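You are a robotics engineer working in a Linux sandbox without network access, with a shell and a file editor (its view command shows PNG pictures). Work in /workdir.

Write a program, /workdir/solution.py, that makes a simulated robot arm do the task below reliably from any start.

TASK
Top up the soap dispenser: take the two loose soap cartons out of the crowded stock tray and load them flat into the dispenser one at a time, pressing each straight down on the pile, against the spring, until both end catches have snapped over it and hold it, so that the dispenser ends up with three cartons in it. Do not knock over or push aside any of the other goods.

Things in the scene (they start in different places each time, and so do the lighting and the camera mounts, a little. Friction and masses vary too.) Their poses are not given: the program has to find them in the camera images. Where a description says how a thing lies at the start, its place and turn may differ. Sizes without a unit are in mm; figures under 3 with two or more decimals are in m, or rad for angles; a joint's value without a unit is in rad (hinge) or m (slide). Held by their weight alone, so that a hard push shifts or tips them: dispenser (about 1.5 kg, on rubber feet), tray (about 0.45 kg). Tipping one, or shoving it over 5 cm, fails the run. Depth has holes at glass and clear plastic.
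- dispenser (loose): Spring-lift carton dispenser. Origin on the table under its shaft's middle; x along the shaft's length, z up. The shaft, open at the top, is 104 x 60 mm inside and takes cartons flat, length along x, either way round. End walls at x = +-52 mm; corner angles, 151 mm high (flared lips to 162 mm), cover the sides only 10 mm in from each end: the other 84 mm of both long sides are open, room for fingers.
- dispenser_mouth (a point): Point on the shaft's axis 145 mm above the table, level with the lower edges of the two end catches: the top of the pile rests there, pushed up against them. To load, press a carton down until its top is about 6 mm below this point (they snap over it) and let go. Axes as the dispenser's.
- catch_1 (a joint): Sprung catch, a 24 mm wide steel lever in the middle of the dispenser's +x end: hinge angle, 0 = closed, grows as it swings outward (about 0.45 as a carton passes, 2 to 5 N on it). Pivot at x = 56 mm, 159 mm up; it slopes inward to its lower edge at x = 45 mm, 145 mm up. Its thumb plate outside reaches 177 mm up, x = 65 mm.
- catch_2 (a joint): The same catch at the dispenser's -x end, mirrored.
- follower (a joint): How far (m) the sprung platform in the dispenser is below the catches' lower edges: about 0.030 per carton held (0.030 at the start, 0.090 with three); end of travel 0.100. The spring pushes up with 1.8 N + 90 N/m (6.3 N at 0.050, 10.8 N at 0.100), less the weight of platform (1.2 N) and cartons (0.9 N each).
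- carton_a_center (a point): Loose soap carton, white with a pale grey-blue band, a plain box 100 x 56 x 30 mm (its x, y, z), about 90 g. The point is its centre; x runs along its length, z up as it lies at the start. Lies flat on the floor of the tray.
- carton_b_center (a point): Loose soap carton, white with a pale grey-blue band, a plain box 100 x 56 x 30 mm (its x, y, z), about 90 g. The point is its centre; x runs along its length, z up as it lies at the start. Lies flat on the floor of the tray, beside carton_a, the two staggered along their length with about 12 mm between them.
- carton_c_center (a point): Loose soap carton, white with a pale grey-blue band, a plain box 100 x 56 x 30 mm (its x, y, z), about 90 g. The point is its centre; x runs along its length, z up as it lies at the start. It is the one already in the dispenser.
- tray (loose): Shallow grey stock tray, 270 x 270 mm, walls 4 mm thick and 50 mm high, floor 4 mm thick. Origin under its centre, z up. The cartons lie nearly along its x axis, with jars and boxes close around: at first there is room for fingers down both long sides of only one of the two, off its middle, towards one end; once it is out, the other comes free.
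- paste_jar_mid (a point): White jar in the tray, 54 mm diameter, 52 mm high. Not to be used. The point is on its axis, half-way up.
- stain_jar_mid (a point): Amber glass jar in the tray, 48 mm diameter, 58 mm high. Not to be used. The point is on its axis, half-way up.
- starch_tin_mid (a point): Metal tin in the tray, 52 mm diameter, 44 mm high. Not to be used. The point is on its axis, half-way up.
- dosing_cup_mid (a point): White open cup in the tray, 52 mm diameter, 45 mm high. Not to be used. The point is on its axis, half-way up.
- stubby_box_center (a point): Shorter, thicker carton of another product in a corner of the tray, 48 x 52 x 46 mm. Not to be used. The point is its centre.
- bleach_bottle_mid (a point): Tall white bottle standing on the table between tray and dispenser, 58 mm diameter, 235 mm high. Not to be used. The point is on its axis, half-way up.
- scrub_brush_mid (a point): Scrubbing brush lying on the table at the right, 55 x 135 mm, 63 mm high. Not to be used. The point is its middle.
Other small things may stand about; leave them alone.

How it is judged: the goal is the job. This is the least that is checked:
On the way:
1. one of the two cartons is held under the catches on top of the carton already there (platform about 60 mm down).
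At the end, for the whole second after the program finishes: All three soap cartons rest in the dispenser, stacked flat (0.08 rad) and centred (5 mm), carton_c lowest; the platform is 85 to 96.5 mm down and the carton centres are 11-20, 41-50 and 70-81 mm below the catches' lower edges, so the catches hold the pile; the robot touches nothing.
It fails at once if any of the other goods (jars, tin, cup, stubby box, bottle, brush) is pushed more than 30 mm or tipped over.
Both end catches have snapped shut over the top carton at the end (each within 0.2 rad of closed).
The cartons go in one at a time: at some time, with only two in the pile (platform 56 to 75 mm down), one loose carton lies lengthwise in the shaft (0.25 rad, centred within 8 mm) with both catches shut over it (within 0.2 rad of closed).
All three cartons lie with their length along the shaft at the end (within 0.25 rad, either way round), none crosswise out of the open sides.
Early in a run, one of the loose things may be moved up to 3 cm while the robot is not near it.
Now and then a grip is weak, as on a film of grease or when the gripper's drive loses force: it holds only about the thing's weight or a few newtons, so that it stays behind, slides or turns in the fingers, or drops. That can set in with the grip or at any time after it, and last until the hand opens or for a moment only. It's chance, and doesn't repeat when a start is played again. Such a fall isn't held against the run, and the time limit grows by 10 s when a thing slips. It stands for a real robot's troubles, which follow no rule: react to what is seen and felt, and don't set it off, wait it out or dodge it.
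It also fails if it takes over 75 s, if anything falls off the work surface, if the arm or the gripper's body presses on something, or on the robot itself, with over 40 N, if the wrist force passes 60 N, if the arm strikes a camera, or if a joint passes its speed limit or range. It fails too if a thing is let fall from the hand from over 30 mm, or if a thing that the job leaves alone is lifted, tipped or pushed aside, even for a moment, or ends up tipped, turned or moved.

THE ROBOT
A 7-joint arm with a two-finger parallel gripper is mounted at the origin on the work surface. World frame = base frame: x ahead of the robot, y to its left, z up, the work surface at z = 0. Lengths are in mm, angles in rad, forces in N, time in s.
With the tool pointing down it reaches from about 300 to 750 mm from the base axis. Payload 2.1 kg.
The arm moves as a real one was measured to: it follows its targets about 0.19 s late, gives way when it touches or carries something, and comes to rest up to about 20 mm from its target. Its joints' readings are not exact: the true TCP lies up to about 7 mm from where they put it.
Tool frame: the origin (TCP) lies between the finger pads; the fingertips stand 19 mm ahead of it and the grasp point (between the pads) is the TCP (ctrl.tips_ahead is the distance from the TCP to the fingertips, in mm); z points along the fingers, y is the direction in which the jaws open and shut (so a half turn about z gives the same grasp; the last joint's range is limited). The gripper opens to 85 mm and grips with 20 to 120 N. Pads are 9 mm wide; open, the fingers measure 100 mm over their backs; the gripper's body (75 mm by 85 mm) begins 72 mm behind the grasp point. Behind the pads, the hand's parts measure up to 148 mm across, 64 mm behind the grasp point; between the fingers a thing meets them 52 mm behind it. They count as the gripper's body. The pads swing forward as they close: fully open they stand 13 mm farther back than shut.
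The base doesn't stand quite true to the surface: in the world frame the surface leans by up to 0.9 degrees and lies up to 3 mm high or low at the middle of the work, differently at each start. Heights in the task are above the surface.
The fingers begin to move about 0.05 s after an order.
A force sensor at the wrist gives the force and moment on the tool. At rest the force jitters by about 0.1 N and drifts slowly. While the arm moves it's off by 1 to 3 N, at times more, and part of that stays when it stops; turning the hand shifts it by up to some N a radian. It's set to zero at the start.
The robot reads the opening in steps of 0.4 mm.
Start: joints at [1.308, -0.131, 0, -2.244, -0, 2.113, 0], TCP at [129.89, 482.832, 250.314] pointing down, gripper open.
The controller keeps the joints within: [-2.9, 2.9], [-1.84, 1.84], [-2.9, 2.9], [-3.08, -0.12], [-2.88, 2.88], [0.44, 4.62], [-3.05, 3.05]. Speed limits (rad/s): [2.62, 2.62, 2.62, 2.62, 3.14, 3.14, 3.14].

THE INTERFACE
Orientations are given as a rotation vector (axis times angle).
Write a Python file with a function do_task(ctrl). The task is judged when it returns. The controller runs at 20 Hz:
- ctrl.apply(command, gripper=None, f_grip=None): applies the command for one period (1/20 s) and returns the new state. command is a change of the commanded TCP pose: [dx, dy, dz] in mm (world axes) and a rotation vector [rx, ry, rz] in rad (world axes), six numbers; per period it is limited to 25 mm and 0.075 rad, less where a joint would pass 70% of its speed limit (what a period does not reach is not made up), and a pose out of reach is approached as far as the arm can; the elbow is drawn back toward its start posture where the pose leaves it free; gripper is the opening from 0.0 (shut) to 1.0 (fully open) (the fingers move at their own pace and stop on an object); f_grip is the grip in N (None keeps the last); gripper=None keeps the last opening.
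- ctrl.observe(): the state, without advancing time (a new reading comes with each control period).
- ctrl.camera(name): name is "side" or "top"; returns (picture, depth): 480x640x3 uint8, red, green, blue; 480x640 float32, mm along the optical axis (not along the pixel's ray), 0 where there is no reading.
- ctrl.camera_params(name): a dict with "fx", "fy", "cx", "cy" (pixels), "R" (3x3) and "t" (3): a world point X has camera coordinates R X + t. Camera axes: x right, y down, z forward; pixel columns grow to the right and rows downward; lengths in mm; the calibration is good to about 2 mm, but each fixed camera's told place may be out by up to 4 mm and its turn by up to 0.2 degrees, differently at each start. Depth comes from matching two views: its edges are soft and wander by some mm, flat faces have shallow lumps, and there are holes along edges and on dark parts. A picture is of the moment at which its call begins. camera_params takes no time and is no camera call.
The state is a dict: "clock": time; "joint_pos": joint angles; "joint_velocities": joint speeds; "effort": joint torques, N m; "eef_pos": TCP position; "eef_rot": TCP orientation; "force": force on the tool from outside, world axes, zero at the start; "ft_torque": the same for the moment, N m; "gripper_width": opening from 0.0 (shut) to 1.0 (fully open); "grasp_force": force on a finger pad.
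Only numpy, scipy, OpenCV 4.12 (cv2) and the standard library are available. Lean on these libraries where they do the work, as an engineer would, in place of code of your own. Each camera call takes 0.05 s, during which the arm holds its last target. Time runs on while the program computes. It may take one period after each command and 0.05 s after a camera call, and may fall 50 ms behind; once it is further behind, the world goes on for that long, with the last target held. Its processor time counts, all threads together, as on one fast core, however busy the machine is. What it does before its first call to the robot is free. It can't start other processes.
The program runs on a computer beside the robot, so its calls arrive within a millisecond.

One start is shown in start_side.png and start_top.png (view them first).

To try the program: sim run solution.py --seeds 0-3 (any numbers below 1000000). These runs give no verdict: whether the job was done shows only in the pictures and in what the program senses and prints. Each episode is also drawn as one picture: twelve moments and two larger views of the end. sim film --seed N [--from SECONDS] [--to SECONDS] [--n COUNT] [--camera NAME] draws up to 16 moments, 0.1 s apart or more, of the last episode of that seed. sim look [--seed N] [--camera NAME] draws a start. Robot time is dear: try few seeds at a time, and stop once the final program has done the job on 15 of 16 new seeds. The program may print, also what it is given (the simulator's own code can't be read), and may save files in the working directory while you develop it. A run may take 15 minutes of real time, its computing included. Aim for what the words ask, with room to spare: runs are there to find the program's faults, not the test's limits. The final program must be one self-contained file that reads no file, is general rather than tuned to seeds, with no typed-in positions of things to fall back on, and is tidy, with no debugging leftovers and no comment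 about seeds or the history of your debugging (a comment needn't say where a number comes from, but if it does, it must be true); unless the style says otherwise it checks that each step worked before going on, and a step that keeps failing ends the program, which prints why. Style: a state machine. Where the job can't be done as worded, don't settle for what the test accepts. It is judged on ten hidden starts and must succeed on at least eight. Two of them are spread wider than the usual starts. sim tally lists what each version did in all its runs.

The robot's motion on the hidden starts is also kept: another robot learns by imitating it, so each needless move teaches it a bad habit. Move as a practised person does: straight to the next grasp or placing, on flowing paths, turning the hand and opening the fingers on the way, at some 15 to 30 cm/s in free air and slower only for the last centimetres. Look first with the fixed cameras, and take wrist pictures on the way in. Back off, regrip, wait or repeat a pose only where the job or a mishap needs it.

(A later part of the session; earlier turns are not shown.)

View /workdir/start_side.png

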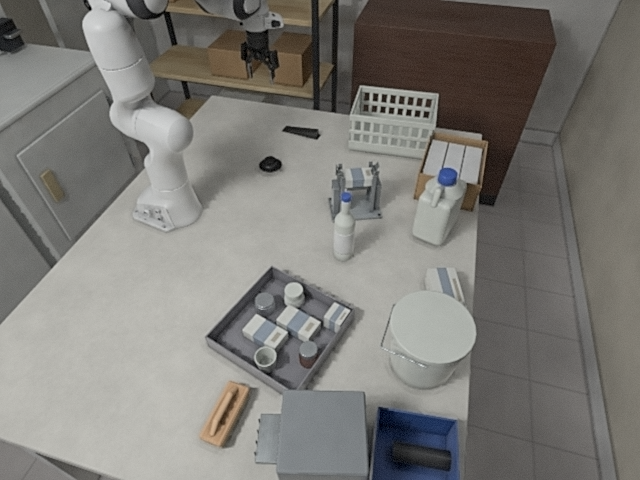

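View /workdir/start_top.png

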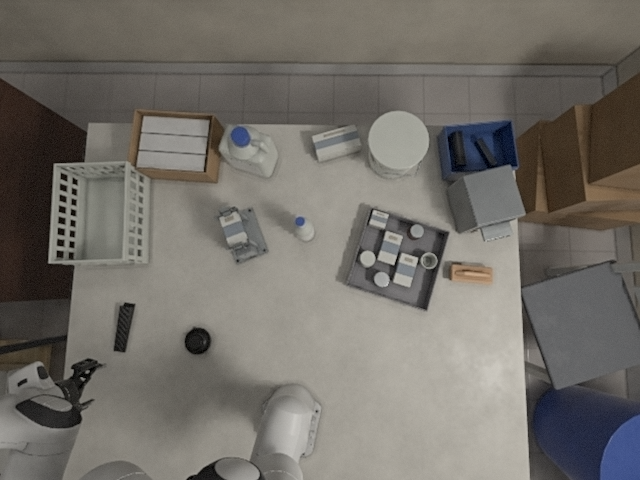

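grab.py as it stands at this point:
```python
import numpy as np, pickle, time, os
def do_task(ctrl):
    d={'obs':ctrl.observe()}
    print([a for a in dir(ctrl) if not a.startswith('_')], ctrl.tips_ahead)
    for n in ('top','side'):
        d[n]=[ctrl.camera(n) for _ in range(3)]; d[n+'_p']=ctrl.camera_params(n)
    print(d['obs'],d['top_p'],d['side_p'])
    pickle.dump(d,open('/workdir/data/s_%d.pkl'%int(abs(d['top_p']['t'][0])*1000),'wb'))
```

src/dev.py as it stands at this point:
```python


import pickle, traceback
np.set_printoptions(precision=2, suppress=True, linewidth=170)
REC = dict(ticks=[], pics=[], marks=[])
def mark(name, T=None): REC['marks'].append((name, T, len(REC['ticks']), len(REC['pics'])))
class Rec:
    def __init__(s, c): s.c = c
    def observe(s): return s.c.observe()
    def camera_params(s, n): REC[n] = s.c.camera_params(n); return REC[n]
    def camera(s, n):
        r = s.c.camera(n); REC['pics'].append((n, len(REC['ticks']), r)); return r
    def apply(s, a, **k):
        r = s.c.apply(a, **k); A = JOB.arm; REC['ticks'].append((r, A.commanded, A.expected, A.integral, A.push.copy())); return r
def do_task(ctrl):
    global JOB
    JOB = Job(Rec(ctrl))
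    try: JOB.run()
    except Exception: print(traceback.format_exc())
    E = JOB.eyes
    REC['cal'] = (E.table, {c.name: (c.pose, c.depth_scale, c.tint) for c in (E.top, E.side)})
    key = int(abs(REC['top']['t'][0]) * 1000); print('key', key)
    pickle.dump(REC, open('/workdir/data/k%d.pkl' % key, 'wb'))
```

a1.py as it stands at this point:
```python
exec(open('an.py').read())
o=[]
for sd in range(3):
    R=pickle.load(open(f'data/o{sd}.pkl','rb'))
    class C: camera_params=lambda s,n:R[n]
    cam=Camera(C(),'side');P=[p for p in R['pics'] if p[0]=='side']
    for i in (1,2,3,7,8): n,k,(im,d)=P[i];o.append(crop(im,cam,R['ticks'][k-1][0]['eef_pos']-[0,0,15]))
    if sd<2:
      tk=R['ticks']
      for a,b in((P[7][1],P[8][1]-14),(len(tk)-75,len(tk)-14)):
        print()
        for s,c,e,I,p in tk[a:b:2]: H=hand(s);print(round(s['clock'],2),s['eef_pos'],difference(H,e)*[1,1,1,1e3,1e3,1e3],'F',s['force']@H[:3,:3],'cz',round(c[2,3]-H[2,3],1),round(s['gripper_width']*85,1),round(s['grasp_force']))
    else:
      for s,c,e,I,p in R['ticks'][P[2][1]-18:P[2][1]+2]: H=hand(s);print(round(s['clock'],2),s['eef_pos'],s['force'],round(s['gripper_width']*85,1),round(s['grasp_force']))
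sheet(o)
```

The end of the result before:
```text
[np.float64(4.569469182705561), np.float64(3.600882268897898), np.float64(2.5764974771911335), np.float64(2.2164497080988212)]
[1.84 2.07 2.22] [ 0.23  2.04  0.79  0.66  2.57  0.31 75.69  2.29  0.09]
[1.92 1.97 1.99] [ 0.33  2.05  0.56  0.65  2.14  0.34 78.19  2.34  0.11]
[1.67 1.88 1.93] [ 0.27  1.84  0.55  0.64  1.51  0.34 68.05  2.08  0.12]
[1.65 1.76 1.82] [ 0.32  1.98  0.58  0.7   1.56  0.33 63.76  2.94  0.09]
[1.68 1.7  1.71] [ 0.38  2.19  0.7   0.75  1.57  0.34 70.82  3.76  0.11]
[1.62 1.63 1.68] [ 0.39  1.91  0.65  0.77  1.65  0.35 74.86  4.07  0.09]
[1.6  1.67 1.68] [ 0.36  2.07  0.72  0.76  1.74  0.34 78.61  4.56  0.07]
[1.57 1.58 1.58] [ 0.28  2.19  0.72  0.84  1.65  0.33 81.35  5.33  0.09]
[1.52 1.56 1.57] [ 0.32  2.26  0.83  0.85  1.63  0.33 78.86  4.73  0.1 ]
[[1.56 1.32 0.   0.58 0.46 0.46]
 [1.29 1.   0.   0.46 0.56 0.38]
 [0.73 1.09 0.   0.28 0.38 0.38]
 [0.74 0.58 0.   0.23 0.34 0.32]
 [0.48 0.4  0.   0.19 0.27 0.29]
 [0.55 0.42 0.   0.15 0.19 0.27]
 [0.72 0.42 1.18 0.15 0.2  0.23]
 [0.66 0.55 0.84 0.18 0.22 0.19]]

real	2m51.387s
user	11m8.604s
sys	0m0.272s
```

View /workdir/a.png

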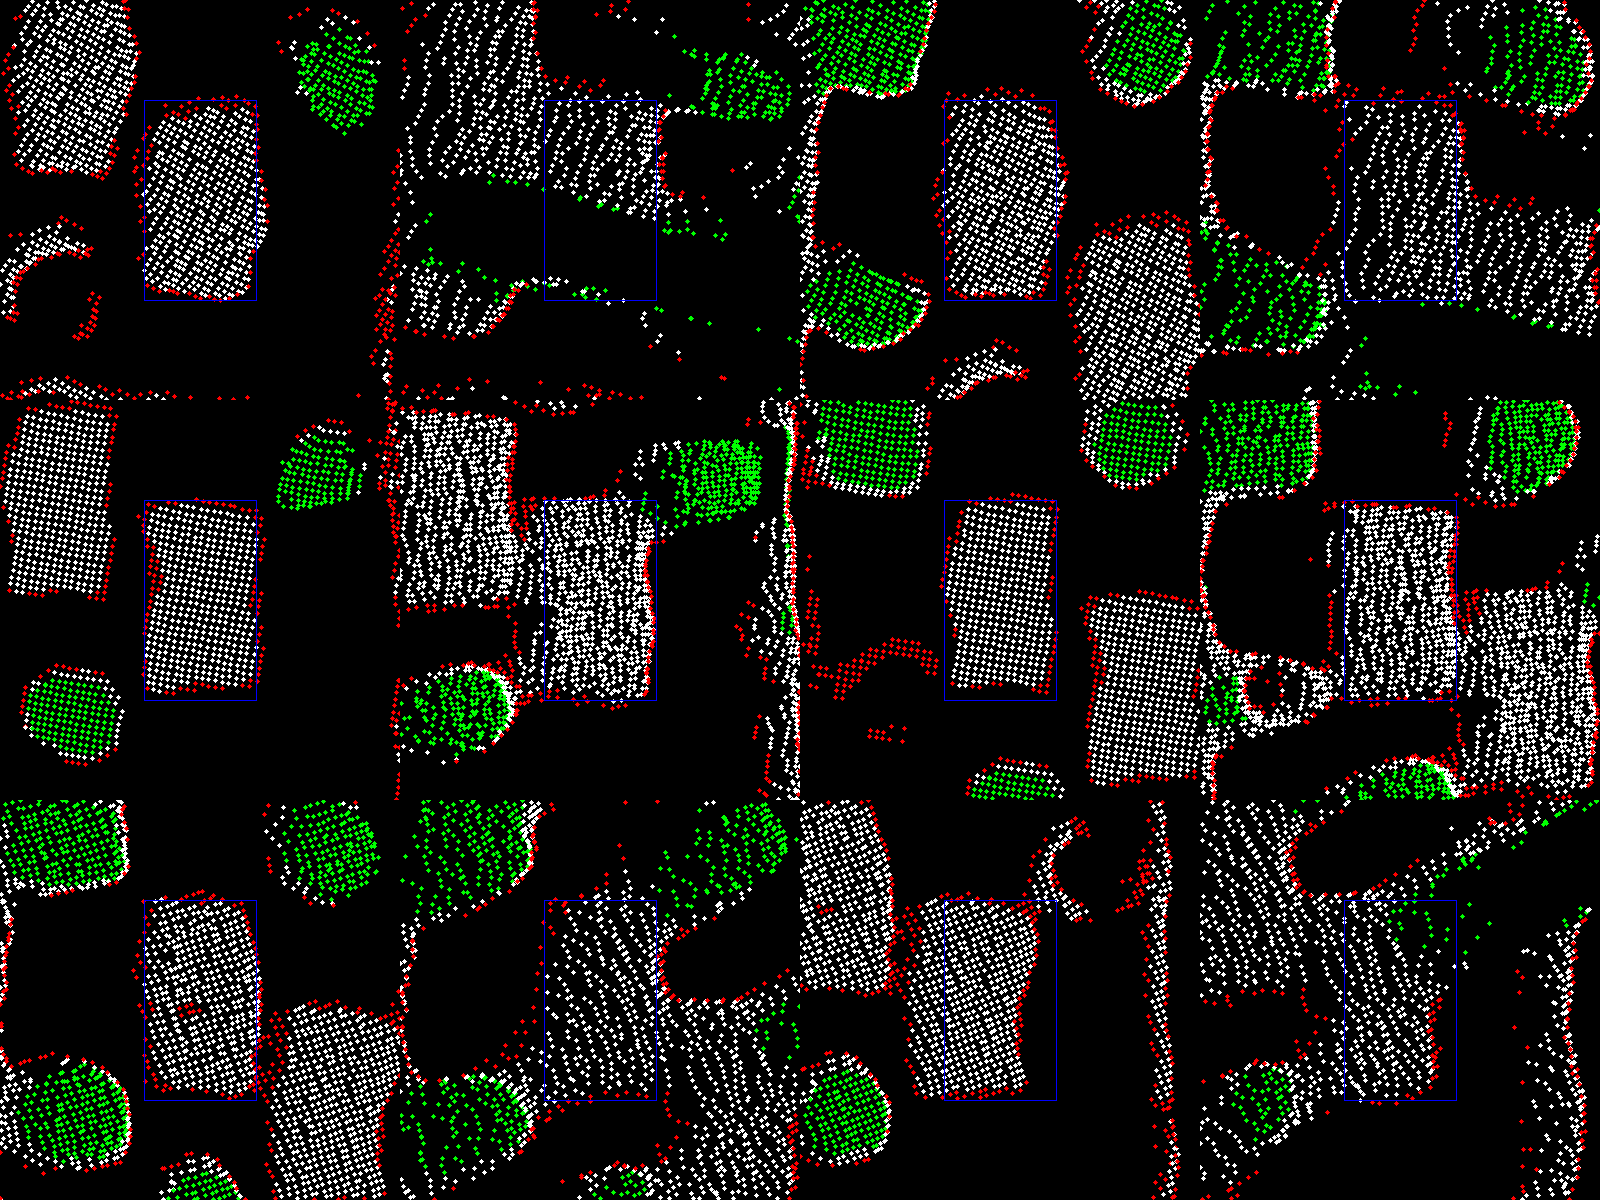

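```bash
cd /workdir; cat > grab.py <<'E'
import pickle
def do_task(ctrl):
    d={'obs':ctrl.observe()}
    for n in ('top','side'):
        d[n]=[ctrl.camera(n)]; d[n+'_p']=ctrl.camera_params(n)
    k=int(abs(d['top_p']['t'][0])*1000);print('key',k)
    pickle.dump(d,open('/workdir/data/k%d.pkl'%k,'wb'))
E
sim run grab.py --seeds 6-29 | awk '/^seed [0-9]+:/{s=$2; sub(":","",s)} $1=="key"{system("mv data/k"$2".pkl data/"s".pkl")}'
cat > tv3.py <<'E'
exec(open('tv.py').read().split('for sd in')[0]);exec(open('an.py').read());np.set_printoptions(precision=2)
o=[]
for sd in range(30):
    c=C(load(sd));E=Eyes(c);V=E.both();E.find_table(V);A=E.flat_cartons(V[0],34);B=E.flat_cartons(V[0],145)
    if sd==2:print(E.bands(V[0]))
    S=[E.follow(V[1],T,16,0) for T in B+A]
    print(sd,len(B),len(A),np.array([V[0].likeness(T) for T in B+A]),*[None if s is None else (difference(s,T)[[0,1,5]]*[1,1,100]).round(1) for s,T in zip(S,B+A)],B and B[0][:2,3].round(),A[0][:2,3].round())
    im=c.d['top'][0][0][...,::-1];im=cv2.resize(im[140:310,135:415],None,fx=1.4,fy=1.4)
    for T in A+B:cv2.polylines(im,[((E.top.project(to_world(T,HALF*[[1,1,1],[1,-1,1],[-1,-1,1],[-1,1,1]]))-(134.5,139.5))*1.4).astype(int)],True,(0,0,255))
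    o.append(im)
sheet(o)
E
python3 tv3.py
```

View /workdir/a.png

```text
0 1 2 [0.82 0.95 0.95] [-6.3  2.1  0. ] [-6.6  1.1  0.3] [-5.3  2.1 -4.2] [ 525. -198.] [571. 314.]
1 1 2 [0.93 0.96 0.89] [  4.4 -10.8   0.5] [ 3.5 -7.8  1.4] [ 4.3 -9.7  1.3] [626. 164.] [ 442. -225.]
[array([ 869.16, -109.58,   54.45], dtype=float32), array([851.24, -72.49,  56.97], dtype=float32), array([ 620.6 , -194.55,  146.66], dtype=float32), array([578.86, 315.46,  31.76], dtype=float32), array([499.6 , 235.3 ,  29.08], dtype=float32)]
2 1 2 [0.91 0.94 0.78] [-0.6  1.6  1.2] [-2.1  1.8  3.3] None [ 622. -194.] [577. 308.]
3 1 2 [0.88 0.94 0.92] [ 1.9 -5.4 -0.3] [ 1.9 -1.2 -0.9] [ 1.8 -0.7 -1.3] [523. 353.] [ 391. -178.]
4 1 2 [0.85 0.96 0.92] [-0.2  1.6  4.1] [-1.7  2.3  1.5] [-1.4  1.8 -0.3] [ 571. -197.] [573. 163.]
5 1 2 [0.9  0.94 0.91] [-2.1  1.6  2.9] [1.1 0.9 2.4] [-0.5 -0.5  2.5] [549. 312.] [ 564. -164.]
6 1 2 [0.87 0.96 0.92] [2.3 4.2 1.8] [4.4 5.3 0.5] None [ 551. -297.] [509. 232.]
7 1 2 [0.94 0.93 0.87] [-1.6  3.   1.9] [-2.2  2.3 -0.7] [-1.3  1.6 -0.1] [423. 339.] [ 497. -100.]
8 1 2 [0.79 0.96 0.87] [-0.1 -4.1  1.7] [-0.8 -5.9  0.5] [-1.2 -5.6 -0.3] [ 438. -232.] [441. 141.]
9 1 2 [0.89 0.96 0.95] [-10.2   0.7   1.7] [-7.6  0.4  0.8] [-8.4  1.1  3.6] [466. 319.] [ 555. -175.]
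10 1 2 [0.89 0.96 0.94] [-2.7  8.4  0.8] [-4.3 11.3 -2.4] [-4.  12.  -1.6] [ 516. -270.] [520. 123.]
11 1 2 [0.93 0.92 0.91] [ 3.6 -1.7 -0.5] [4.4 1.  0.4] [4.9 1.1 1.6] [ 398. -360.] [371. 245.]
12 1 2 [0.95 0.93 0.93] [-7.8 -0.9  2.4] [-5.5 -1.5  2.6] [-5.3 -2.4  1.2] [423. 213.] [485. -89.]
13 1 2 [0.9  0.96 0.94] [-5.7  1.9  1.2] [-5.9  0.8  0.7] [-6.4 -0.2  0.8] [578. 344.] [ 473. -350.]
14 1 2 [0.9  0.94 0.94] [ 1.5 -7.7  0.8] [ 0.8 -5.5  1.2] [ 1.4 -7.7  0.3] [537. 226.] [ 525. -268.]
15 1 2 [0.85 0.95 0.95] [-0.9 -0.8 -0.5] [-0.8 -3.9  2.5] [ 0.  -2.1 -1. ] [ 523. -289.] [620. 150.]
16 1 2 [0.93 0.95 0.93] None [ 1.5 -0.5  2.3] [ 1.3 -0.8  0.7] [575. 121.] [ 473. -151.]
17 1 2 [0.93 0.97 0.95] [ 1.  -3.3  3.3] [ 2.9 -4.1 -0.2] [ 1.9 -3.6 -2. ] [ 542. -186.] [539. 206.]
18 1 2 [0.92 0.96 0.96] [-2.5  9.   3.3] [-1.7  5.7 -0.3] [-1.3  4.1 -0.6] [508. 290.] [ 566. -199.]
19 1 2 [0.91 0.93 0.92] [-1.9 -2.2  1.4] [-1.7 -5.2  0.5] [-1.1 -4.4  4.1] [448. 363.] [ 423. -222.]
20 1 2 [0.9  0.93 0.92] [ 2.8 -6.4  1.9] [ 3.6 -3.4 -1.8] [ 3.3 -3.   2.6] [519. 122.] [ 454. -223.]
21 1 2 [0.72 0.96 0.94] [-4.3 -6.5  1.2] [-5.1 -9.   0.8] [-5.1 -8.5  0.7] [ 499. -172.] [531. 211.]
22 1 2 [0.86 0.96 0.93] [-2.1  1.5 -1. ] [-1.   1.   0.7] [-0.8  0.9 -0.3] [487. 308.] [ 501. -381.]
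23 1 2 [0.83 0.97 0.94] [-5.7  0.4  1.2] [-9.8 -0.1  3.1] [-8.8  0.4  1.1] [ 475. -129.] [485. 340.]
24 1 2 [0.88 0.96 0.95] [  4.6 -15.5  -0.5] [  4.3 -12.2  -0.5] [  4.  -12.4   0.2] [443. 306.] [ 440. -322.]
25 1 2 [0.88 0.89 0.85] [ 3.7  4.  -2.2] [ 5.1  6.9 -1.1] [4.9 7.5 1.2] [ 535. -166.] [462. 109.]
26 1 2 [0.96 0.96 0.91] [ 5.8 -4.2  0.4] [ 3.6 -3.3  1.9] [ 4.1 -2.2  2. ] [ 455. -354.] [493. 267.]
27 1 2 [0.86 0.95 0.92] [-5.5  0.2  0.8] [-6.   2.3 -1. ] [-6.4  0.4 -0.9] [591. 307.] [ 552. -225.]
28 1 2 [0.86 0.94 0.86] [ 1.4 -1.6  0.5] [ 3.2 -3.3 -2.6] [ 3.6 -4.1  1.6] [ 527. -135.] [409. 117.]
29 1 2 [0.9  0.95 0.91] [-1.1 -0.5  1.7] [1.  1.1 1. ] [ 0.5 -0.2 -0.4] [ 414. -304.] [479. 317.]
```

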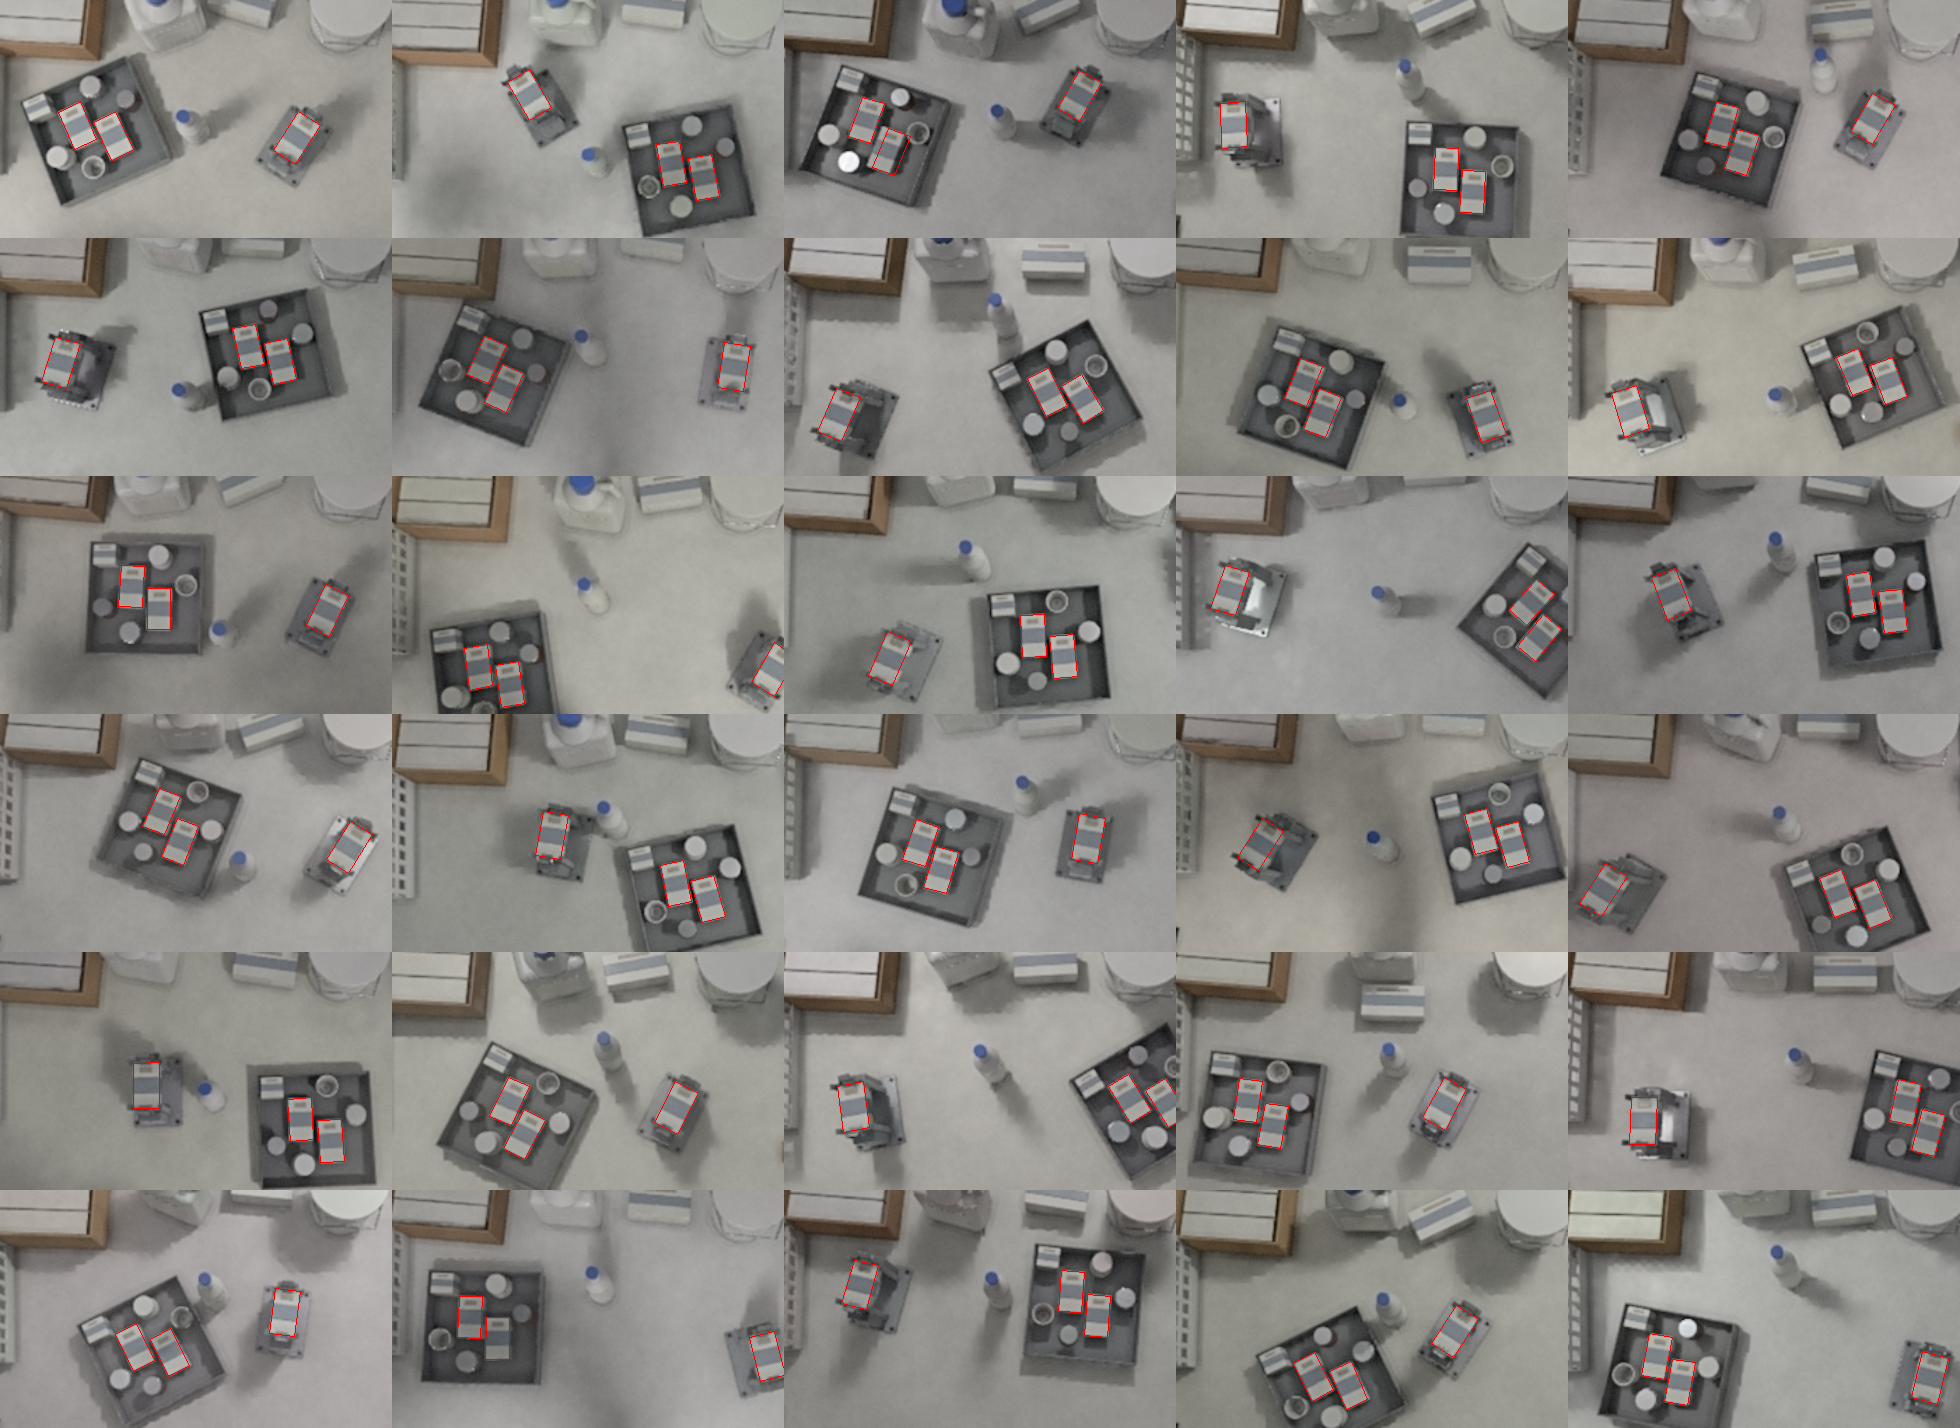

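```bash
cd /workdir; cat > a3.py <<'E'
exec(open('an.py').read())
for sd,rs in((0,[(10.1,10.7),(22.3,23.0)]),(1,[(10.3,10.8),(23.9,24.4)]),(2,[(11.5,13.3)])):
    R=pickle.load(open(f'data/o{sd}.pkl','rb'));tk=R['ticks']
    for a,b in rs:
        print()
        pre=[t[0] for t in tk if t[0]['clock']<a and abs(t[0]['force'][2])<1.6][-10:-2];f0=np.mean([s['force'] for s in pre],0);m0=np.mean([s['ft_torque'] for s in pre],0);print(np.std([s['ft_torque'] for s in pre],0)*1e3,m0*1e3)
        for s,*_ in tk:
            if a<s['clock']<b:
                H=hand(s)[:3,:3];f=(s['force']-f0)@H;m=(s['ft_torque']-m0)@H*1e3
                print(round(s['clock'],2),s['eef_pos'],f,m,*[np.array([-m[1]-L*f[0],m[0]-L*f[1]])/f[2] for L in(25,180)])
E
python3 a3.py
```

```text

[65.  28.7  5.3] [  57.7 -106.8  -12.4]
10.15 [ 526.1 -220.6  182.6] [-0.  -1.6  2.4] [-489.9   52.3   56.6] [ -21.2 -184.4] [-19.5 -81.7]
10.2 [ 527.4 -217.3  180.6] [-0.6 -3.8  8.5] [-1326.2   557.2   220.7] [ -64.  -145.6] [-52.7 -76.6]
10.25 [ 528.7 -214.5  180. ] [-1.  -3.9 10.2] [-1369.5   646.8   201.7] [ -61.1 -125. ] [-45.6 -64.8]
10.3 [ 529.8 -212.   178.9] [ 0.4 -0.6  2.3] [-63.1 -38.7  -9.2] [ 12.4 -21. ] [-14.7  18.8]
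10.35 [ 530.6 -210.   175.4] [ 0.6 -2.4 11.2] [-577.7  -58.4 -167.8] [  3.8 -46.1] [ -4.8 -12.9]
10.4 [ 531.2 -210.2  173.3] [-4.9 -0.5 18.4] [-142.7 1341.1 -503.4] [-66.2  -7.1] [-25.2  -3.1]
10.45 [ 531.1 -210.5  173. ] [-3.9  1.4 15. ] [ 398.  1072.9 -300.3] [-65.   24.2] [-24.7  10.1]
10.5 [ 530.9 -210.8  172.6] [-3.5  1.8 18.2] [ 509.2 1125.7 -304.4] [-57.   25.5] [-27.6  10.2]
10.55 [ 530.9 -211.   172.1] [-4.8  2.  23.8] [ 633.2 1580.  -238.2] [-61.4  24.5] [-30.4  11.6]
10.6 [ 530.8 -211.1  171.7] [-5.4  2.1 27.3] [ 623.4 1843.2 -228.3] [-62.6  20.9] [-32.1   9.1]
10.65 [ 530.8 -211.1  171.2] [-6.2  1.7 32.1] [ 599.7 2122.6 -383. ] [-61.3  17.4] [-31.3   9.3]

[57.3 32.9  3.8] [ 31.4 -87.7 -12.6]
22.35 [ 521.8 -201.6  180.8] [-1.2 -0.5  7.7] [-268.2  434.4  -41. ] [-52.3 -33.1] [-28.3 -23.3]
22.4 [ 522.2 -201.8  179.9] [-1.2 -0.5  8. ] [-219.5  453.9  -35.3] [-52.8 -25.8] [-28.9 -16.1]
22.45 [ 522.4 -201.9  179.2] [-0.7 -0.3  8.4] [-177.4  392.6  -36.5] [-44.4 -20.1] [-31.3 -14.3]
22.5 [ 522.5 -202.   178.4] [-0.2 -0.5  8.8] [-174.2  307.3  -40.5] [-34.2 -18.2] [-29.8  -8.6]
22.55 [ 522.8 -202.3  177.5] [-0.2 -1.1  9.7] [-233.1  326.4   20.7] [-33.1 -21. ] [-30.4  -2.8]
22.6 [ 522.9 -202.6  176.4] [-0.6 -1.5 11.5] [-297.9  310.6   94.1] [-25.8 -22.6] [-18.   -2.4]
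22.65 [ 523.  -203.2  175.1] [-2.1 -1.7 18. ] [  7.1 903.9 137.7] [-47.5   2.7] [-29.7  17.3]
22.7 [ 523.  -203.4  174.6] [-1.1 -1.2 16.4] [-61.3 702.8  44.6] [-41.4  -1.9] [-31.4   9.8]
22.75 [ 522.8 -203.8  173.2] [ 1.2 -1.1 10.9] [-259.9   -5.5   91.6] [ -2.1 -21.5] [-18.6  -6.4]
22.8 [ 522.4 -204.1  169.4] [ 1.4 -0.3  9.7] [   9.8 -190.8   49.8] [16.   1.7] [-6.1  6.1]
22.85 [ 522.3 -203.9  163.6] [3.  0.1 8.9] [ -83.1 -476.2   46.7] [44.8 -9.6] [ -7.8 -11.3]
22.9 [ 522.4 -203.8  157. ] [ 2.3 -0.8  9.4] [-323.9 -489.1   56.1] [ 46.  -32.3] [  8.5 -18.9]
22.95 [ 522.5 -203.7  150.9] [ 1.5 -1.2  8.9] [-246.2 -453.2   86.9] [ 46.8 -24.5] [19.7 -4. ]

[46.2  9.5  4.2] [ 46.7 -43.   -2.1]
10.35 [648.9 166.5 174.1] [ 2.5 -0.   5.5] [ 116.9 -448.9 -104.2] [70.6 21.5] [-1.7 22.2]
10.4 [650.4 166.6 173.1] [2.6 0.4 4.4] [ 143.5 -416.5  -73.6] [79.4 30. ] [-11.6  15.1]
10.45 [651.  166.8 172.3] [0.8 1.5 9.3] [ 350.4  143.5 -143.1] [-17.7  33.7] [-31.6   8.4]
10.5 [651.  166.7 172.2] [0.8 1.2 9.1] [ 269.2  122.2 -121.5] [-15.7  26.2] [-29.7   5.3]
10.55 [650.9 166.7 172. ] [ 1.5  0.8 10.6] [ 159.5  -38.  -122.6] [ 0.1 13.2] [-21.4   1.9]
10.6 [650.9 166.6 171.3] [ 1.7  0.6 13.5] [ 172.3   98.6 -228.2] [-10.4  11.6] [-29.9   4.5]
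10.65 [651.  166.5 170.3] [ 0.5  1.1 17.8] [ 250.5  396.4 -389.2] [-23.   12.5] [-27.5   2.9]
10.7 [651.1 166.4 169.6] [-0.8  1.5 22.7] [ 461.   717.  -400.9] [-30.7  18.7] [-25.3   8.7]
10.75 [651.1 166.4 169. ] [-0.9  1.7 25.4] [ 535.1  850.  -478.3] [-32.6  19.4] [-27.1   9.2]

[75.4 25.7  5.8] [ 18.8 -33.6   1.8]
23.95 [632.3 155.3 139.7] [0.1 1.9 9.7] [184.   58.6 233.5] [-6.2 14.1] [ -7.1 -16.6]
24.0 [632.3 155.3 136.6] [0.3 1.9 9.6] [150.4  56.5 232.6] [-6.6 10.7] [-10.8 -19.6]
24.05 [632.3 155.3 133.2] [-0.6  1.4  9.4] [144.4  46.7 223.1] [-3.4 11.6] [  6.1 -11.8]
24.1 [632.6 155.3 132.5] [-6.4  2.6 14. ] [ 492.9 1619.6  275.6] [-104.4   30.6] [-33.7   1.9]
24.15 [632.5 155.3 132.6] [-4.8  2.2 16.6] [ 385.7 1222.4  248.8] [-66.5  19.9] [-22.1  -0.7]
24.2 [632.4 155.3 132.5] [-4.9  2.2 17.4] [ 375.5 1300.3  261.7] [-67.7  18.4] [-24.2  -1.1]
24.25 [632.4 155.4 132.5] [-4.9  2.1 17.8] [ 366.1 1316.5  277.1] [-67.   17.6] [-24.1  -1. ]
24.3 [632.3 155.3 132.4] [-4.6  1.9 19.2] [ 316.1 1233.6  275.9] [-58.2  14. ] [-20.9  -1. ]
24.35 [632.3 155.3 132.4] [-4.6  1.8 20.3] [ 276.6 1190.7  274.7] [-53.   11.4] [-17.6  -2.7]

[69.9 24.   2.8] [ 24.8 -40.8  -7.2]
11.55 [ 631.1 -207.1  133.5] [ 3.  -5.2  8.1] [-1473.1  -722.9  -441.9] [  80.5 -166.6] [ 23.1 -65.8]
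11.6 [ 631.1 -207.   133. ] [ 1.8 -4.6  4.6] [-1254.   -484.5  -290.7] [  96.5 -250.2] [ 35.3 -95.4]
11.65 [ 631.2 -206.7  133. ] [ 1.9 -5.8  5.3] [-1677.5  -457.4  -179.3] [  77.6 -289.8] [  22.6 -121.3]
11.7 [ 631.3 -206.5  133.1] [ 1.7 -5.7  4.4] [-1724.6  -381.7  -116.4] [  77.  -358.4] [  18.6 -158.1]
11.75 [ 631.4 -206.   133.1] [ 1.8 -5.5  4.2] [-1744.6  -327.2   -76.5] [  67.  -380.4] [   2.6 -179.1]
11.8 [ 631.6 -205.6  133.1] [ 1.3 -5.7  4.9] [-1812.8  -297.4   -46.5] [  54.6 -342.8] [  14.2 -160.6]
11.85 [ 631.7 -205.2  133.1] [ 1.7 -5.9  5.2] [-1841.8  -292.6   -47.1] [  47.8 -324.8] [  -3.6 -148.4]
11.9 [ 631.8 -205.   133.1] [ 1.4 -6.1  5.6] [-1891.4  -275.    -46.9] [  42.7 -310.9] [   2.6 -141.6]
11.95 [ 631.8 -204.9  133.1] [ 1.5 -6.2  6.3] [-1913.3  -244.7   -50.5] [  33.1 -279.8] [  -3.1 -127.9]
12.0 [ 631.8 -204.9  132.9] [ 0.9 -5.9  7.7] [-1787.3   -45.5   -65.7] [   3.  -213.2] [-15.4 -94.1]
12.05 [ 631.8 -204.9  132.7] [ 1.1 -6.   7.7] [-1807.    -64.1   -79. ] [   4.8 -215.2] [-16.9 -95.4]
12.1 [ 631.7 -204.8  132.1] [ 1.2 -5.8  7.4] [-1816.   -153.9   -86.6] [  16.8 -224.5] [  -7.2 -103.2]
12.15 [ 631.7 -204.8  131.2] [ 1.6 -5.4  7.6] [-1824.8  -270.8   -81.2] [  30.6 -222.7] [  -1.2 -111.4]
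12.2 [ 631.7 -204.8  130.2] [ 2.3 -6.2  7.7] [-1843.4  -391.6   -78.7] [  43.  -218.1] [ -3.9 -95. ]
12.25 [ 631.6 -204.8  129.1] [ 2.8 -5.9  7.6] [-1851.3  -491.3   -75.7] [  55.5 -224.5] [  -2.2 -103.9]
12.3 [ 631.7 -204.7  128.4] [ 2.9 -6.   8. ] [-1882.7  -565.3   -99.4] [  61.4 -216.2] [   4.6 -100.3]
12.35 [ 631.6 -204.6  127.9] [ 3.5 -6.2  8.1] [-1909.   -627.   -105.9] [  66.9 -217.1] [  0.7 -98.6]
12.4 [ 631.6 -204.7  127.9] [ 3.4 -6.2  7.8] [-1928.7  -635.8  -114.8] [  71.1 -228.7] [   3.6 -104.9]
12.45 [ 631.6 -204.7  127.9] [ 3.4 -6.2  7.9] [-1959.3  -642.8  -122.1] [  71.1 -229.6] [   4.3 -106.6]
12.5 [ 631.6 -204.6  127.9] [ 3.5 -6.5  8. ] [-1961.1  -647.8  -149.1] [  70.4 -226.1] [  2.3 -99.5]
12.55 [ 631.7 -204.6  127.9] [ 3.5 -6.6  8.2] [-1985.3  -653.3  -135.7] [  69.1 -222.3] [  2.9 -97.6]
12.6 [ 631.6 -204.6  127.8] [ 3.4 -6.7  8.3] [-2008.9  -661.   -124.5] [  69.2 -221.5] [  5.6 -96.7]
12.65 [ 631.6 -204.6  127.8] [ 3.5 -6.7  8.5] [-2018.7  -702.2  -118.1] [  72.1 -217.5] [  7.8 -95.3]
12.7 [ 631.6 -204.7  127.8] [ 3.9 -6.9  8.7] [-2033.   -749.3  -104.6] [  75.3 -214.6] [  5.8 -90.9]
12.75 [ 631.6 -204.5  127.8] [ 3.9 -6.7  8.4] [-2055.8  -795.2   -93.7] [  82.8 -224.3] [  10.9 -101.4]
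12.8 [ 631.6 -204.6  127.8] [ 3.9 -6.7  8.5] [-2091.2  -817.    -92.3] [  84.2 -225.5] [  12.5 -104.2]
12.85 [ 631.6 -204.5  127.8] [ 3.9 -7.   8.7] [-2099.7  -835.3   -92.8] [  85.2 -222.1] [ 15.9 -96.9]
12.9 [ 631.6 -204.6  127.8] [ 4.  -7.   8.5] [-2124.9  -851.6   -88.5] [  88.8 -230.3] [  15.9 -102.6]
12.95 [ 631.6 -204.5  127.7] [ 4.4 -7.2  8.7] [-2113.8  -895.8  -103.2] [  90.2 -222.5] [ 11.  -94.4]
13.0 [ 631.6 -204.5  127.7] [ 4.6 -7.   8.6] [-2075.   -942.7   -94.6] [  96.  -220.1] [ 14.1 -94.4]
13.05 [ 631.6 -204.3  127.5] [ 3.6 -6.3  8.3] [-1991.1  -731.4   -75.9] [  76.8 -220.1] [   9.  -103.4]
13.1 [ 631.7 -203.7  127.2] [ 3.4 -6.4  8.5] [-2013.7  -664.5   -86.4] [  68.2 -217.9] [   6.7 -100.8]
13.15 [ 631.5 -202.4  126.1] [ 2.1 -1.7  3.2] [-315. -212.   11.] [ 50.4 -85.8] [-52.9  -0.6]
13.2 [ 631.7 -199.   124.5] [ 0.5 -1.1  2. ] [-199.2   73.8    7.7] [-43.2 -85.8] [-80.7   3.4]
13.25 [ 631.6 -194.6  122.3] [-0.2  0.7  1.5] [-88.2 -58.3  23.4] [ 41.  -69.6] [  56.8 -140. ]
```

```bash
cd /workdir; sed -i 's/^for sd,rs in.*/for sd,rs in((2,[(10.0,11.5),(24.9,27.2)]),):/; s/in(25,180)/in(197,)/' a3.py; python3 a3.py
```

```text

[113.5  35.4   4. ] [ 72.9 -64.6  -3.8]
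10.05 [ 631.7 -210.   211. ] [ 0.3 -1.5  1. ] [-189.4  -51.4   -4. ] [  1.1 109.6]
10.1 [ 630.  -210.2  206.7] [ 0.6 -2.1 -0.3] [-214.5  -40.5   -1.6] [ 210.1 -608.9]
10.15 [ 629.  -208.   202.4] [-0.5 -1.9 -0.6] [-171.3  -27.1   -3.1] [-188.8 -325.6]
10.2 [ 628.7 -204.2  198.6] [-0.5 -1.9 -0.5] [-130.    -6.2   -4.1] [-217.4 -493.3]
10.25 [ 629.2 -199.6  195.8] [-0.2 -1.4 -0.7] [-29.9  27.5   2.3] [ -23.1 -353.8]
10.3 [ 630.1 -195.7  194.2] [-0.   0.  -1.3] [24.7 44.6  1.8] [ 28.2 -13.4]
10.35 [ 631.1 -193.3  193.5] [-0.9  0.4 -0.8] [74.5 42.8 -0.5] [-160.9    5. ]
10.4 [ 631.9 -192.9  193.5] [-1.   0.4 -0.2] [67.8 22.1 -4.7] [-923.2   72.5]
10.45 [ 632.3 -194.2  193.7] [-0.7  0.2  0. ] [-1.1 15.5 -5.5] [ 4898.  -1395.7]
10.5 [ 632.2 -196.5  193.4] [-0.8  0.1  0.5] [ 0.2  5.3 -4.8] [338.8 -26.6]
10.55 [ 631.8 -199.3  192.5] [-0.3  0.2  0.2] [-37.3  -5.4   3.7] [ 290.4 -311.1]
10.6 [ 631.2 -202.4  190.8] [-0.4 -0.5  0.6] [-67.5 -10.8  -0.9] [173.3  48.7]
10.65 [ 630.4 -205.1  188. ] [ 0.1 -0.1  0.1] [-88.8 -18.2  -5.6] [ -15.4 -522.9]
10.7 [ 629.7 -207.   184.3] [-0.2  0.1  0.3] [-129.8   -6.8    9.3] [ 137. -454.]
10.75 [ 629.3 -208.   180.2] [ 0.1 -0.9  0.1] [-124.   -40.3   -0.8] [ 439.6 1028.4]
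10.8 [ 630.6 -208.4  176.8] [ 3.1 -1.4  4.3] [-119.6 -682.7   -8.2] [16.1 36.2]
10.85 [ 632. -208.  175.] [-0.4 -2.7  5.7] [-501.7  171.2  -28.2] [-17.2   6.2]
10.9 [ 632.3 -207.3  174.5] [-0.1 -3.9  6.6] [-1058.1    69.2  -190.3] [ -7.5 -42.7]
10.95 [ 632.2 -207.2  174.4] [ 0.2 -4.   7.1] [-995.1   15.1 -254.3] [ -9.1 -29.2]
11.0 [ 632.2 -207.1  174.2] [ 0.4 -4.   8.5] [-982.6  -54.9 -213.3] [ -2.8 -22.1]
11.05 [ 632.2 -207.2  173.8] [-0.  -4.  10.6] [-999.8  -23.3 -146.3] [  2.6 -19.2]
11.1 [ 632.1 -207.3  173. ] [-1.7 -4.4 14.6] [-923.8  263.4  -90.3] [ 5.4 -3.5]
11.15 [ 632.  -207.4  172.3] [-2.3 -4.5 16.4] [-981.6  356.4 -104. ] [ 5.5 -5.3]
11.2 [ 632.  -207.3  171.4] [ 0.6 -4.2  8.3] [-1307.4  -285.7  -234.2] [ 21.  -57.2]
11.25 [ 630.9 -207.3  167.6] [-1.2 -4.7 12.4] [-1059.4   236.9  -196. ] [  0.5 -10.6]
11.3 [ 630.7 -207.5  161. ] [ 1.6 -4.  11.8] [-1020.   -433.6  -513.9] [ 10.4 -19.3]
11.35 [ 630.8 -207.4  153.6] [ 1.5 -5.  10.1] [-1240.9  -517.2  -478.7] [ 22.2 -25.1]
11.4 [ 630.9 -207.3  146.3] [ 2.2 -5.3 11. ] [-1357.8  -500.6  -461.2] [  6.7 -29. ]
11.45 [ 631.  -207.2  140.2] [ 2.3 -5.2 10.4] [-1423.   -569.5  -461.6] [ 12.1 -39.3]

[84.9 31.7  5.6] [-15.8  -4.8  -4.1]
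24.95 [ 620.8 -198.   189.4] [-0.2  1.9 -0.6] [59.7 -8.9  3.4] [-71.6 541.5]
25.0 [ 620.2 -200.6  188.2] [-0.4  1.7 -0.3] [ 34.8 -14.2  14.5] [-310.4  937.4]
25.05 [ 619.7 -202.7  187.1] [-0.5  0.4 -0.7] [  3.6 -24.5  -1.2] [-189.   121.4]
25.1 [ 619.1 -204.   185.5] [0.2 0.1 0.2] [-24.2 -20.3  -1.1] [ -95.2 -262. ]
25.15 [ 618.7 -204.4  183.7] [-0.1  0.7 -0.6] [ -2.7 -12.4  -3.4] [-67.6 267.7]
25.2 [ 618.7 -203.7  181.5] [-0.1  1.4  0. ] [184.5 -33.6  22.3] [ 2325.7 -3628.5]
25.25 [ 619.1 -202.2  179.3] [0.2 0.1 2.4] [-100.8  -65.1   55.8] [ 10.8 -48.8]
25.3 [ 619.7 -201.5  178.2] [-1.7 -0.7  6.3] [-492.6  426.2    3.8] [-13.2 -54.8]
25.35 [ 619.7 -201.3  178.1] [-1.9 -1.   6.3] [-403.8  439.7   -8.7] [-11.8 -31.5]
25.4 [ 619.8 -201.3  178. ] [-1.9 -0.3  8. ] [-262.3  511.7  -23.3] [-18.  -25.1]
25.45 [ 619.8 -201.3  177.6] [-1.9 -0.4  8.7] [-199.6  417.4    2.3] [ -5.6 -13.3]
25.5 [ 619.8 -201.3  176.5] [-2.5 -0.  10.5] [-16.  477.9  30.9] [ 1.6 -1.2]
25.55 [ 619.9 -201.   174.2] [-1.   0.6  8.4] [125.2 213.8  55.3] [-2.7  0.3]
25.6 [ 620.8 -200.9  170.2] [ 0.1 -0.1 13.4] [-55.  263.2  46. ] [-20.6  -3. ]
25.65 [ 621.1 -201.   165. ] [0.1 0.9 9.5] [-98.5  -2.5  73.1] [ -2.8 -28.4]
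25.7 [ 621.1 -200.9  159.2] [0.1 0.6 9.8] [ -24.1 -113.6   53.3] [  8.8 -14.6]
25.75 [ 621.2 -200.8  153.3] [1.5 1.  9.2] [  74.4 -230.3   58.9] [ -8.1 -14.1]
25.8 [ 621.2 -200.8  148. ] [0.3 1.3 8.4] [ 119.4 -264.7   48.1] [ 23.6 -16.7]
25.85 [ 621.3 -200.8  144. ] [0.9 1.1 7.7] [  99.3 -284.3   48.8] [ 13.8 -15.3]
25.9 [ 621.4 -200.7  141.8] [1.2 1.1 7.3] [ 121.9 -282.2   46. ] [  5.1 -14.3]
25.95 [ 621.4 -200.7  141.1] [1.1 1.6 5.9] [  99.4 -296.3   65.9] [ 12.2 -35.4]
26.0 [ 621.3 -200.7  141.1] [0.7 1.7 6.6] [ 169.7 -174.7   62.5] [  6.4 -25.7]
26.05 [ 621.4 -200.8  141.1] [0.5 1.9 6.8] [ 173.3 -122.2   85.2] [  2.8 -29.6]
26.1 [ 621.4 -200.8  141.1] [0.2 1.7 6.8] [180.7 -20.7  85.1] [ -3.2 -22.2]
26.15 [ 621.4 -200.8  141.1] [0.  1.8 6.8] [170.6  46.4 101.4] [ -7.1 -26.6]
26.2 [ 621.4 -200.8  141. ] [-0.7  1.5  8.7] [154.9 224.7 131.8] [-10.5 -16.6]
26.25 [ 621.4 -200.8  140.7] [-0.9  1.3  9.1] [168.7 227.4 133.1] [-6.5 -8.9]
26.3 [ 621.2 -200.9  140.1] [-0.8  1.5  9. ] [256.2 155.3 137. ] [-0.6 -4.3]
26.35 [ 621.1 -201.   138.9] [0.5 2.3 7.9] [ 347.6 -114.3   79.5] [  1.2 -13.9]
26.4 [ 621.1 -200.9  137.1] [0.7 2.5 8.1] [ 361.7 -256.7   69.7] [ 13.5 -16.4]
26.45 [ 621.  -200.8  134.9] [1.7 2.2 7.9] [ 371.7 -421.8   76.5] [ 9.9 -8.6]
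26.5 [ 621.  -200.8  132.6] [1.6 2.5 8.2] [ 380.7 -518.4   82.9] [ 25.  -13.8]
26.55 [ 621.  -200.7  130.6] [ 1.3  1.8 13.7] [ 259.6 -383.3   72.6] [ 9.9 -6.4]
26.6 [ 621.2 -200.9  130.7] [-1.4  1.7 10.4] [260.2 471.8 100.5] [-18.5  -6.3]
26.65 [ 621.2 -200.8  130.7] [-1.1  1.3 11.5] [165.  430.2  98.5] [-17.9  -8.7]
26.7 [ 621.2 -200.9  130.7] [-1.2  1.5 12.2] [188.2 423.3 109.3] [-15.1  -8.7]
26.75 [ 621.2 -200.8  130.6] [-0.9  1.4 12.8] [196.1 398.7 125.9] [-16.8  -6.5]
26.8 [ 621.2 -200.7  130.6] [-0.8  1.7 12.9] [211.3 304.5 157.7] [-10.8  -9.5]
26.85 [ 621.1 -200.9  130.6] [-0.2  1.8 13.1] [251.7 221.5 161.8] [-14.   -7.2]
26.9 [ 621.1 -200.8  130.6] [-0.3  1.8 13.4] [280.8 152.2 171.9] [-7.4 -5.8]
26.95 [ 621.1 -200.8  130.6] [-0.2  1.8 13.8] [303.  106.4 187.3] [-5.5 -4.4]
27.0 [ 621.1 -200.8  130.6] [ 0.   1.9 14. ] [325.8  31.4 200.9] [-2.4 -3.9]
27.05 [ 621.  -200.8  130.5] [ 0.3  2.1 14.5] [347.3  -2.  197.7] [-4.1 -4.2]
27.1 [ 621.  -200.8  130.5] [ 0.5  2.3 14.9] [372.2 -48.9 215.7] [-3.4 -6. ]
27.15 [ 621.  -200.8  130.5] [ 0.7  2.2 15.1] [ 385.5 -104.9  223.5] [-2.1 -3.1]
```

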